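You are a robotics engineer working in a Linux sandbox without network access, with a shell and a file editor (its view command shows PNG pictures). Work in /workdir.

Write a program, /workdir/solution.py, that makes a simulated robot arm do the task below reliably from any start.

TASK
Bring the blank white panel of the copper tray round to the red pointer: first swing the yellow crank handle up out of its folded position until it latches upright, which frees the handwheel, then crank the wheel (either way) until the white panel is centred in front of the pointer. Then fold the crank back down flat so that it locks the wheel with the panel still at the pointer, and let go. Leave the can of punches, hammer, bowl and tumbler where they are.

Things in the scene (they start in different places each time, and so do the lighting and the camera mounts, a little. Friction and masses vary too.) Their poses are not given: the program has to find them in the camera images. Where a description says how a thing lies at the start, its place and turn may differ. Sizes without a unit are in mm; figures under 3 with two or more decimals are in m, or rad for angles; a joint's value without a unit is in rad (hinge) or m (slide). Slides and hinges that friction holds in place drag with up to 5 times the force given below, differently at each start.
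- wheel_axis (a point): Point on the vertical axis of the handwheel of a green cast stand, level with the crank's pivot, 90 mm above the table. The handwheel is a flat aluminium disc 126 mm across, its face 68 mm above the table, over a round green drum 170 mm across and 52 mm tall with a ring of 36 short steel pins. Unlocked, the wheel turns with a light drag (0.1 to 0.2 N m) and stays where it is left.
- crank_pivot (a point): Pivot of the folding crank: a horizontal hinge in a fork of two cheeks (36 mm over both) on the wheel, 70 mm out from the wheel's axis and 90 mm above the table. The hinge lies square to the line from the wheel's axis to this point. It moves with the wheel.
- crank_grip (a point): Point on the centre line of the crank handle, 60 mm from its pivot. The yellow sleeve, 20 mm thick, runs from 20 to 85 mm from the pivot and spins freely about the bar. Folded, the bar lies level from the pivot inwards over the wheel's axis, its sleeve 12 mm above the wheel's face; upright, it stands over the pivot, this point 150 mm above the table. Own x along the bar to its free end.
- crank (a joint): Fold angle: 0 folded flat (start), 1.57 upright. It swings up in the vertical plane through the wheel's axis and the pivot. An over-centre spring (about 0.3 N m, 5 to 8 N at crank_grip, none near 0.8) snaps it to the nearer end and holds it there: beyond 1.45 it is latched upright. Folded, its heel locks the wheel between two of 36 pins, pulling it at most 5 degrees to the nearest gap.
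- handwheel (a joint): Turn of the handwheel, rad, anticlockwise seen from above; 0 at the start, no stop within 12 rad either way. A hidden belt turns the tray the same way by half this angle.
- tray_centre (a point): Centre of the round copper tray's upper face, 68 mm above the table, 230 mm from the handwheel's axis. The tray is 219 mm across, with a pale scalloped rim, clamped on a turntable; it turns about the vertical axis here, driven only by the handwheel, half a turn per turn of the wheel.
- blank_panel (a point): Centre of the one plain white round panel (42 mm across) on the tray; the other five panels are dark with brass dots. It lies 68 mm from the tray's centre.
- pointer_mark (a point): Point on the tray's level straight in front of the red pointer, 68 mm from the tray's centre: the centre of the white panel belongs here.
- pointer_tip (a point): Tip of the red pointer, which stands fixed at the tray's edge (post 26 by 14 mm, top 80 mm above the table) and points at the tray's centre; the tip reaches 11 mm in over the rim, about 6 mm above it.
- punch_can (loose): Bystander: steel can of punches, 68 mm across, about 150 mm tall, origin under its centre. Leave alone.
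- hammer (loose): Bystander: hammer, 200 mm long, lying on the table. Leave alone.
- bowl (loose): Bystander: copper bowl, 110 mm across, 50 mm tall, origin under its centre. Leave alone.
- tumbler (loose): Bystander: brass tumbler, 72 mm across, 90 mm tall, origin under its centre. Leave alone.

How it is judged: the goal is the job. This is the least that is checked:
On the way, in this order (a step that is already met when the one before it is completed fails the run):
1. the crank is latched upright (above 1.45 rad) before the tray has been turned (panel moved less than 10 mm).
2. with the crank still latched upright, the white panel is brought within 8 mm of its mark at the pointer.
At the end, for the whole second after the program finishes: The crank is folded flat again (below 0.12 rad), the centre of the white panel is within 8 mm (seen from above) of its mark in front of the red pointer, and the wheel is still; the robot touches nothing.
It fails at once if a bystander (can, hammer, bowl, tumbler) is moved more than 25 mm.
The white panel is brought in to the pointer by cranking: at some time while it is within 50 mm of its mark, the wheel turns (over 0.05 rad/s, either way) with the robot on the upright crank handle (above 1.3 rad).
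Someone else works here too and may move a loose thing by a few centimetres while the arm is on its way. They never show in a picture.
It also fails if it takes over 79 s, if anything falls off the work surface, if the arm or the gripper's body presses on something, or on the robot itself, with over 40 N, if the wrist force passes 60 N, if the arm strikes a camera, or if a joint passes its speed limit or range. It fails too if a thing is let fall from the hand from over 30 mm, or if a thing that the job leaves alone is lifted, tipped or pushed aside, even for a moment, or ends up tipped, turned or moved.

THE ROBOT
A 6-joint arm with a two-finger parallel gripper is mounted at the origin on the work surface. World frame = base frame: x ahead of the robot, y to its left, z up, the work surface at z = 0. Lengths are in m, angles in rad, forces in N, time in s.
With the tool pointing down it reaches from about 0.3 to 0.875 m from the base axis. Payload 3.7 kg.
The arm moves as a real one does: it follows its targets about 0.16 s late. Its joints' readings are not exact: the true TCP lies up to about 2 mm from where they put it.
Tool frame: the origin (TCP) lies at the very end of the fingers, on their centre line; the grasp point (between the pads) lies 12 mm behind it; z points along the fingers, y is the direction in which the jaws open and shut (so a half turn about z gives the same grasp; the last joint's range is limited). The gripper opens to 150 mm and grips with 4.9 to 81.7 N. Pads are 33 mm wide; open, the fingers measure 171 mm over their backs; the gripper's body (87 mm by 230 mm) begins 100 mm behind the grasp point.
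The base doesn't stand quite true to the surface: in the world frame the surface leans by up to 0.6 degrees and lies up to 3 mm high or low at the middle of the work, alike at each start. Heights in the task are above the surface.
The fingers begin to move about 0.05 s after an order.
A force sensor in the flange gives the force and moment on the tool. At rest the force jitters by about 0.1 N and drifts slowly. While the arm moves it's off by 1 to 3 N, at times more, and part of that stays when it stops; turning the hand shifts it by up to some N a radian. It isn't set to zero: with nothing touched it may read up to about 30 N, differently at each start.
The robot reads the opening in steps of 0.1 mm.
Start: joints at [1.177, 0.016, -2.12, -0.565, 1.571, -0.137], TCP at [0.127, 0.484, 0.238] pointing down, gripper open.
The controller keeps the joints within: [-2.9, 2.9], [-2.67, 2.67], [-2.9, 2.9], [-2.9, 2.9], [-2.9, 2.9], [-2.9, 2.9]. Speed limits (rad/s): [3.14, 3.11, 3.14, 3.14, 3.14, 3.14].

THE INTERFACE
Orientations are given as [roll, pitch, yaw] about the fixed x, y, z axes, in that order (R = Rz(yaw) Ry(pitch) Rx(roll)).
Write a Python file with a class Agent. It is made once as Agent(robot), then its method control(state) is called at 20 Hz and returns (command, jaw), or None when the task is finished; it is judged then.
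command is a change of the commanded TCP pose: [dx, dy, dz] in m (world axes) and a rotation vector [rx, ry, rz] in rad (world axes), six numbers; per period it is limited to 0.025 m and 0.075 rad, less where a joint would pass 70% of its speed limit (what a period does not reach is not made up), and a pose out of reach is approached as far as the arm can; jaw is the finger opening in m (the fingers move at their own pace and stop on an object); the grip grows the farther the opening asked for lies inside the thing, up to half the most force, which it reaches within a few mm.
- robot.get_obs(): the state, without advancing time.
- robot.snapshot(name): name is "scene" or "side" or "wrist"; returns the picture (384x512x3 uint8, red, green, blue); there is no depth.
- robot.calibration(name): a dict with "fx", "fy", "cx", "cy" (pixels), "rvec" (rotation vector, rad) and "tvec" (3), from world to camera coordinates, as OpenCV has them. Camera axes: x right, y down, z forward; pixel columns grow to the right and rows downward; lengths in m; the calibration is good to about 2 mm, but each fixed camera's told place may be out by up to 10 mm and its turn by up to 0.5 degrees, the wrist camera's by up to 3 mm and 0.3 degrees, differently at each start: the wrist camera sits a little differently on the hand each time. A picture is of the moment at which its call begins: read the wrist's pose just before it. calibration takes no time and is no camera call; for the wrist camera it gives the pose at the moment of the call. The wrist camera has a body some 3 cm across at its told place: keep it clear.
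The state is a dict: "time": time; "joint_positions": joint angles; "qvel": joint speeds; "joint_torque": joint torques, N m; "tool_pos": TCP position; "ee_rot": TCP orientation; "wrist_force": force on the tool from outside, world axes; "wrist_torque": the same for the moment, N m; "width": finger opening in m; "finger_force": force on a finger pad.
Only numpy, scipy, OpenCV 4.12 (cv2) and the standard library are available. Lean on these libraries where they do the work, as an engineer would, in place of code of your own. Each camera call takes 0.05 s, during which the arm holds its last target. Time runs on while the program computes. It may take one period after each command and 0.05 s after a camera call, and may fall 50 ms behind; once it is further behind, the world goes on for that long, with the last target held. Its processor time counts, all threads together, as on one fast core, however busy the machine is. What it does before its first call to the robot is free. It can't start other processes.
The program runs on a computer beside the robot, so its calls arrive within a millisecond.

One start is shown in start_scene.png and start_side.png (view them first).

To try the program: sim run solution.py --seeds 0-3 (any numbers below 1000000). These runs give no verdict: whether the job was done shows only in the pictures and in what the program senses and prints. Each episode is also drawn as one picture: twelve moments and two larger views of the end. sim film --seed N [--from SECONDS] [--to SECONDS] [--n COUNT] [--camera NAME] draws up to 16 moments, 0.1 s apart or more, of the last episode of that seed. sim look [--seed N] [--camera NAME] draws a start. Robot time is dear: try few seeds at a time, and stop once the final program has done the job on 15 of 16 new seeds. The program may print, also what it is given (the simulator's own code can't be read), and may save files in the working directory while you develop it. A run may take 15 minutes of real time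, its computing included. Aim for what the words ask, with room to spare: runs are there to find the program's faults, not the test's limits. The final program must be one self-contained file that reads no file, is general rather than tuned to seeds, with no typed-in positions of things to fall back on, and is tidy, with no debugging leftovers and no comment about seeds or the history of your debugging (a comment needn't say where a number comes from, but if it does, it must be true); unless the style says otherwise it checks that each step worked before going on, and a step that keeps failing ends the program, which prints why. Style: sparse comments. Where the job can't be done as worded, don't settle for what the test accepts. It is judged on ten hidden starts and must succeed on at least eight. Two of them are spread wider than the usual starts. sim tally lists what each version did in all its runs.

View /workdir/start_scene.png

View /workdir/start_side.png

```bash
cd /workdir; ls -la; sim --help; sim run --help; sim look --help; sim film --help; python3 -c "import cv2,scipy,sys;print(cv2.__version__,scipy.__version__,sys.version)"; nproc
```

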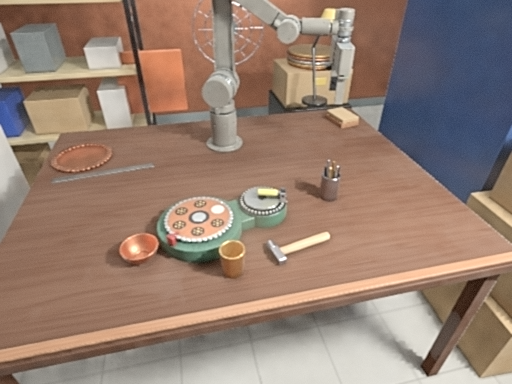

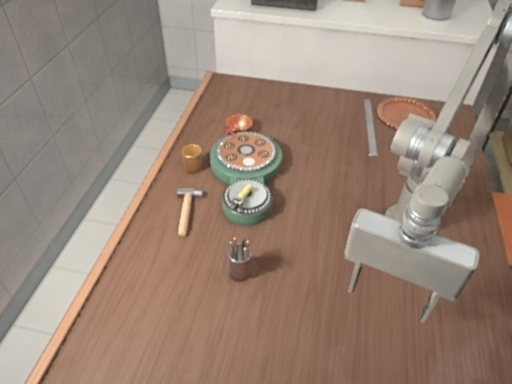

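```text
total 532
drwxr-xr-x  3 agent agent   4096 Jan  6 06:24 .
drwxr-xr-x 23 root  root    4096 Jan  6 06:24 ..
drwxr-xr-x  2 agent agent   4096 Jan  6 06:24 pics
-rw-r--r--  1 agent agent 286705 Jan  1  1970 start_scene.png
-rw-r--r--  1 agent agent 241823 Jan  1  1970 start_side.png
usage: sim [-h] {run,look,film,tally} ...

positional arguments:
  {run,look,film,tally}

options:
  -h, --help            show this help message and exit
usage: sim run [-h] [--seeds SEEDS] [--film] program

positional arguments:
  program

options:
  -h, --help     show this help message and exit
  --seeds SEEDS
  --film
usage: sim look [-h] [--seed SEED] [--camera CAMERA]

options:
  -h, --help       show this help message and exit
  --seed SEED
  --camera CAMERA
usage: sim film [-h] [--seed SEED] [--from START] [--to STOP] [--n N]
                [--camera CAMERA]

options:
  -h, --help       show this help message and exit
  --seed SEED
  --from START
  --to STOP
  --n N
  --camera CAMERA
4.12.0 1.16.1 3.13.15 (main, Aug  5 2026, 12:25:43) [GCC 15.3.0]
4
```

```bash
cd /workdir; for s in 1 2 3 4 5 6 7 8; do sim look --seed $s; done; sim look --seed 1 --camera wrist; ls -la pics
```

```text
picture: /workdir/pics/look_1.png
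picture: /workdir/pics/look_2.png
picture: /workdir/pics/look_3.png
picture: /workdir/pics/look_4.png
picture: /workdir/pics/look_5.png
picture: /workdir/pics/look_6.png
picture: /workdir/pics/look_7.png
picture: /workdir/pics/look_8.png
picture: /workdir/pics/look_9.png
total 2448
drwxr-xr-x 2 agent agent   4096 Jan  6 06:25 .
drwxr-xr-x 3 agent agent   4096 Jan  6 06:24 ..
-rw-r--r-- 1 agent agent 275455 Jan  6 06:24 look_1.png
-rw-r--r-- 1 agent agent 278654 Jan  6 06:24 look_2.png
-rw-r--r-- 1 agent agent 280867 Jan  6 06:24 look_3.png
-rw-r--r-- 1 agent agent 280662 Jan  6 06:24 look_4.png
-rw-r--r-- 1 agent agent 285995 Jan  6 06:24 look_5.png
-rw-r--r-- 1 agent agent 281911 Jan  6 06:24 look_6.png
-rw-r--r-- 1 agent agent 279398 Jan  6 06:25 look_7.png
-rw-r--r-- 1 agent agent 276421 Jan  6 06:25 look_8.png
-rw-r--r-- 1 agent agent 239493 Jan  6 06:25 look_9.png
```

```bash
cd /workdir; for s in 1 2 3 4 5 6 7 8; do sim look --seed $s --camera side; done; python3 -c "
import cv2,numpy as np
im=[cv2.imread(f'pics/look_{i}.png') for i in range(1,10)]
print([i.shape for i in im])
cv2.imwrite('m.png',np.vstack([np.hstack(im[i*3:i*3+3]) for i in range(3)]))
im=[cv2.imread(f'pics/look_{i}.png') for i in range(10,18)];im.append(im[0]*0)
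cv2.imwrite('m2.png',np.vstack([np.hstack(im[i*3:i*3+3]) for i in range(3)]))"
```

View /workdir/m.png

View /workdir/m2.png

```text
picture: /workdir/pics/look_10.png
picture: /workdir/pics/look_11.png
picture: /workdir/pics/look_12.png
picture: /workdir/pics/look_13.png
picture: /workdir/pics/look_14.png
picture: /workdir/pics/look_15.png
picture: /workdir/pics/look_16.png
picture: /workdir/pics/look_17.png
[(384, 512, 3), (384, 512, 3), (384, 512, 3), (384, 512, 3), (384, 512, 3), (384, 512, 3), (384, 512, 3), (384, 512, 3), (384, 512, 3)]
```

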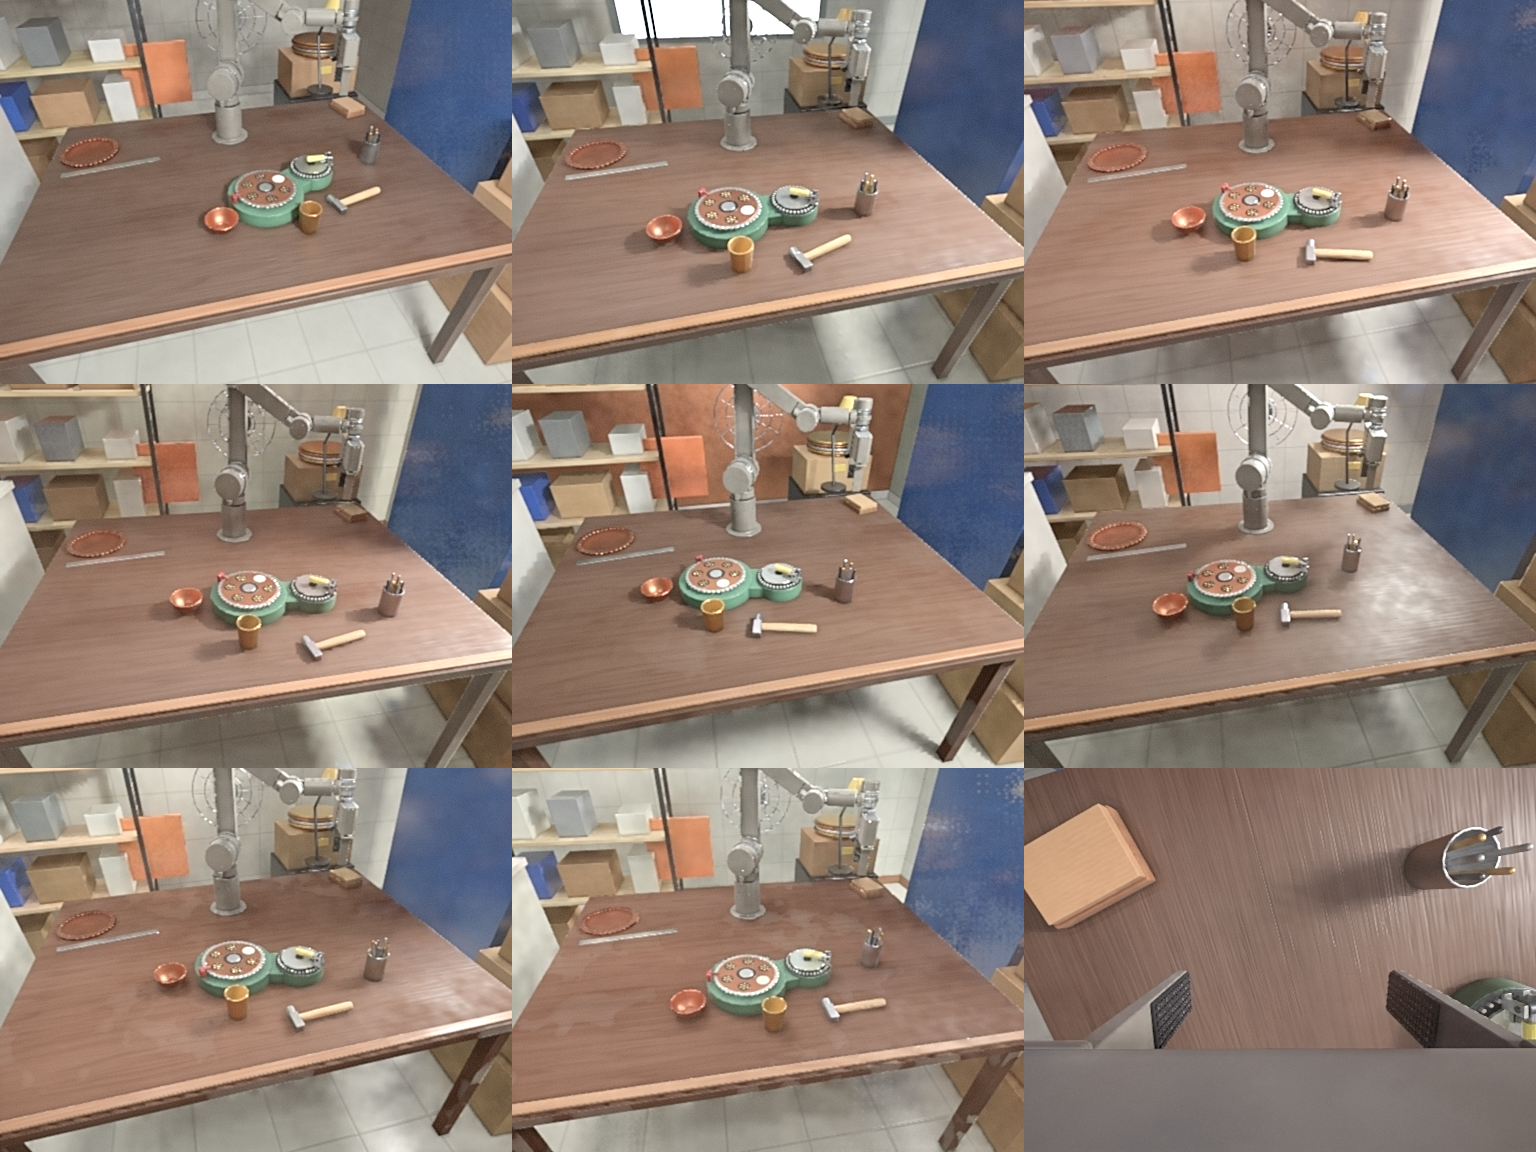

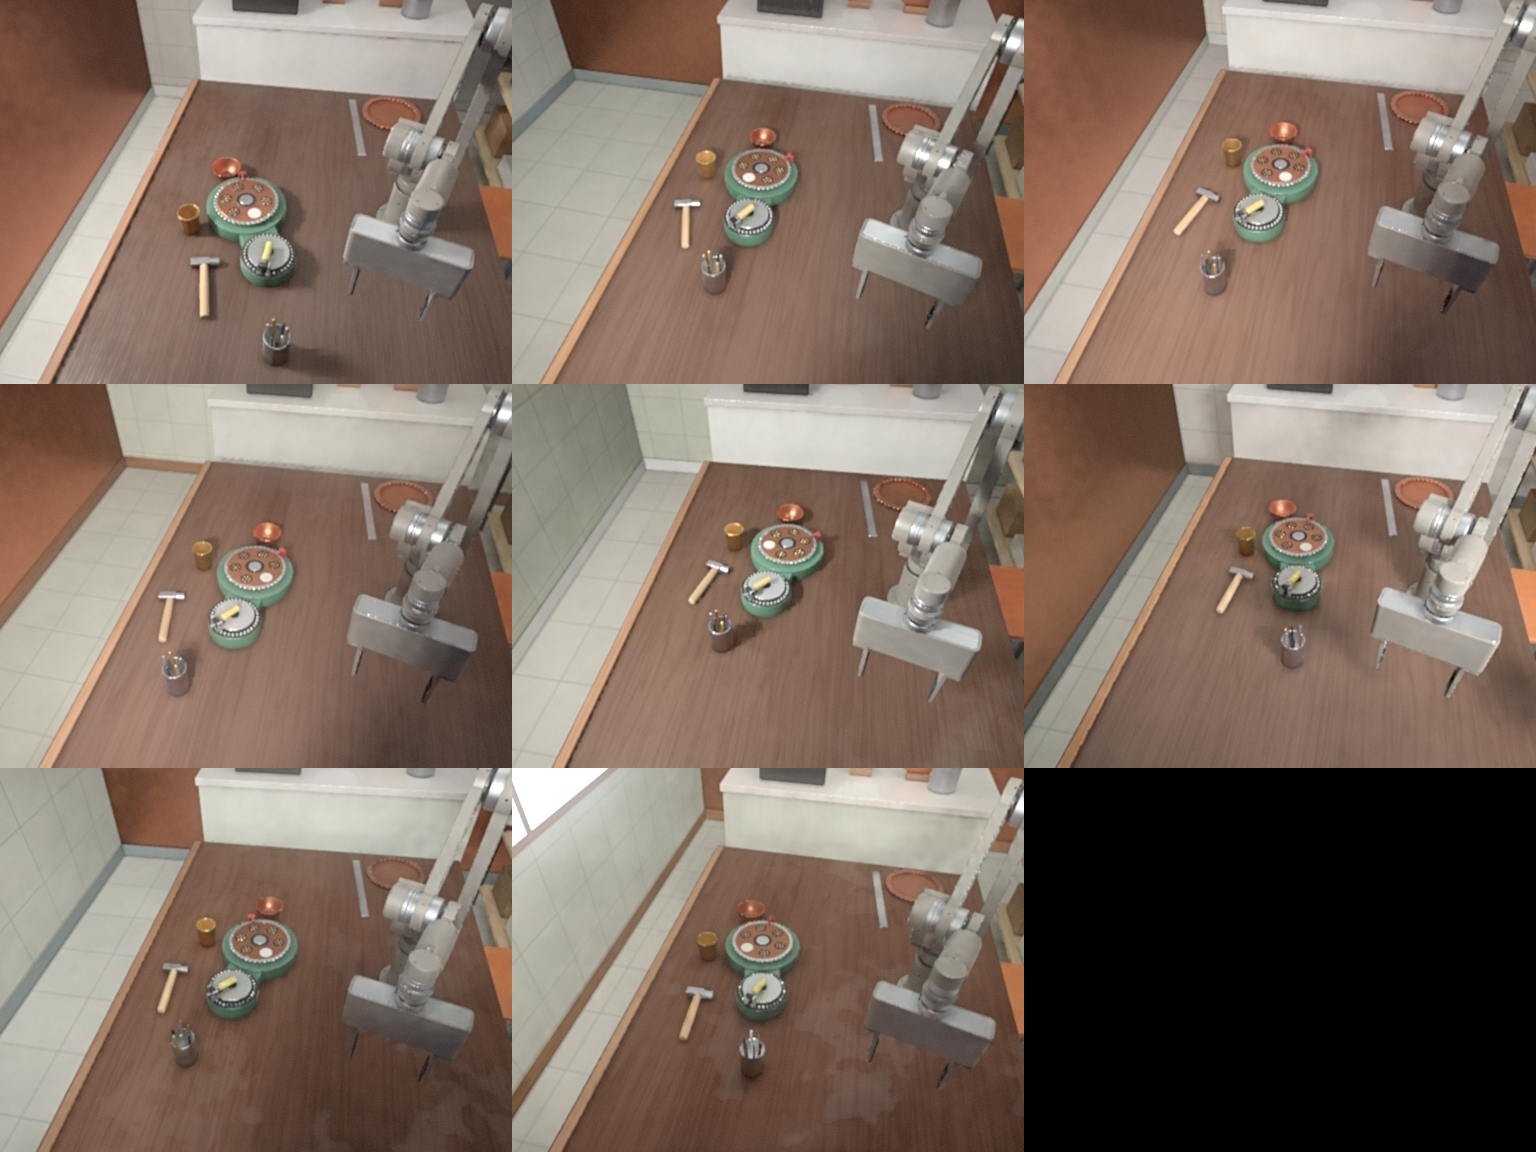

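```bash
cd /workdir; mkdir -p dev; cat > dev/probe.py <<'E'
import numpy as np, cv2, pickle
from scipy.spatial.transform import Rotation as Rot
np.set_printoptions(precision=4,suppress=True)
class Agent:
    def __init__(s,robot):
        s.r=robot; s.log=[]; s.g=s.run(); s.jaw=.15
    def control(s,st):
        s.st=st
        return next(s.g,None)
    def snap(s,n):
        o=s.r.get_obs(); c=s.r.calibration(n); im=s.r.snapshot(n); s.log.append((n,o,c,im)); return c,im
    def move(s,p,R,T):
        p0,R0=s.p.copy(),s.R; rv=(R*R0.inv()).as_rotvec(); n=int(T*20)
        for i in range(1,n+1):
            u=i/n; u=u*u*(3-2*u)
            q=p0+(p-p0)*u; Q=Rot.from_rotvec(rv*u)*R0
            yield np.r_[q-s.p,(Q*s.R.inv()).as_rotvec()],s.jaw
            s.p,s.R=q,Q
        for i in range(10): yield np.zeros(6),s.jaw
        print(s.st['time'],s.st['tool_pos']-p,s.st['joint_positions'],s.st['wrist_force'])
    def run(s):
        print(s.st)
        s.p=np.array(s.st['tool_pos']); s.R=Rot.from_euler('xyz',s.st['ee_rot'])
        for n in('scene','wrist','side'):
            c,im=s.snap(n); R=Rot.from_rotvec(c['rvec']); C=-R.inv().apply(c['tvec']); print(n,c,C)
            if n=='wrist': print(s.R.inv().apply(C-s.p),(s.R.inv()*R.inv()).as_matrix()); Rc=s.R.inv()*R.inv(); off=s.R.inv().apply(C-s.p)
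        h=cv2.cvtColor(im,cv2.COLOR_RGB2HSV); v,u=np.nonzero((h[...,0]>55)&(h[...,0]<90)&(h[...,1]>70))
        d=R.inv().apply([(np.median(u)-c['cx'])/c['fx'],(np.median(v)-c['cy'])/c['fy'],1]); P=C+d*(.04-C[2])/d[2]; print(P)
        R0=s.R
        for yaw,dy,z in((0,0,.3),(-1.2,0,.3),(-1.2,.1,.2),(-1.2,-.1,.2)):
            R=Rot.from_rotvec([0,0,yaw])*R0
            ax=(R*Rc).apply([0,0,1]); o=R.apply(off)
            t=(.07-z-o[2])/ax[2]; p=P+[0,dy,0]-o-ax*t; p[2]=z
            yield from s.move(p,R,2.)
            s.snap('wrist')
        pickle.dump(s.log,open('/workdir/dev/probe.pkl','wb'))
E
sim run dev/probe.py --seeds 1; python3 -c "
import pickle,cv2,numpy as np
L=pickle.load(open('dev/probe.pkl','rb'))
im=[cv2.resize(l[3][...,::-1],None,fx=1.6,fy=1.6,interpolation=cv2.INTER_CUBIC) for l in L[3:]]
cv2.imwrite('m.png',np.vstack([np.hstack(im[:2]),np.hstack(im[2:])]))"
```

View /workdir/m.png

```text
seed 1: ran (11.65 s)
  peaks (forces smoothed over 0.04 s; joint_speed as a share of its limit): {'wrist_N': 0.78, 'joint_speed': 0.27}
  printed:
    {'time': 0.0, 'joint_positions': array([ 1.1772,  0.0162, -2.1205, -0.5643,  1.5708, -0.1368]), 'qvel': array([-0.0006, -0.0022, -0.0005,  0.0007,  0.0024,  0.0014]), 'joint_torque': array([ -0.0601, -20.9665,  16.8181,  -4.7857,   0.0132,   0.0236]), 'tool_pos': array([0.1268, 0.4831, 0.2379]), 'ee_rot': array([-3.1414,  0.0016,  1.314 ]), 'wrist_force': array([ 0.7426, -5.9501, -2.5414]), 'wrist_torque': array([-0.0582,  0.024 , -0.0592]), 'finger_force': 0.0, 'width': 0.15004299999999998}
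    scene {'fx': 337.5901570206416, 'fy': 337.5901570206416, 'cx': 256.9243148065868, 'cy': 189.62580368310998, 'rvec': array([ 1.8205,  1.4541, -0.7358]), 'tvec': array([-0.1328, -0.2693,  1.6393])} [ 1.464  -0.1745  0.7771]
    wrist {'fx': 280.5970849674363, 'fy': 280.5970849674363, 'cx': 249.92649521018234, 'cy': 189.7394252612604, 'rvec': array([-2.8989,  0.3747,  0.0416]), 'tvec': array([0.0148, 0.46  , 0.5577])} [0.1309 0.5556 0.4438]
    [ 0.0709 -0.0145 -0.206 ] [[-0.0003 -0.9762 -0.2169]
     [ 1.     -0.0003  0.    ]
     [-0.0001 -0.2169  0.9762]]
    side {'fx': 436.51408720555554, 'fy': 436.51408720555554, 'cx': 251.6611843579505, 'cy': 189.8298699710377, 'rvec': array([ 0.2358, -2.8353,  1.1862]), 'tvec': array([0.5085, 0.1086, 1.493 ])} [0.3456 1.0571 1.1236]
    [0.4758 0.1443 0.04  ]
    2.65 [-0.0001  0.0009  0.0007] [ 0.1938 -0.0002 -1.9234 -0.3525  1.5708 -1.1209] [ 0.3213 -4.7773 -2.6799]
    5.2 [0.0003 0.0005 0.0006] [ 0.1276 -0.0062 -1.9295 -0.3525  1.5708  0.0134] [-3.4969 -5.4783 -2.2721]
    7.75 [0.0003 0.0004 0.0008] [ 0.3187  0.1563 -2.1031 -0.6889  1.5708  0.2049] [-3.929  -6.6739 -1.7899]
    10.3 [0.0002 0.0007 0.0006] [-0.0775  0.0406 -2.2381 -0.7079  1.5708 -0.1919] [-3.831  -5.8061 -2.8559]
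seed 1 drawn, picture: /workdir/pics/film_1_1.png
1 run
```

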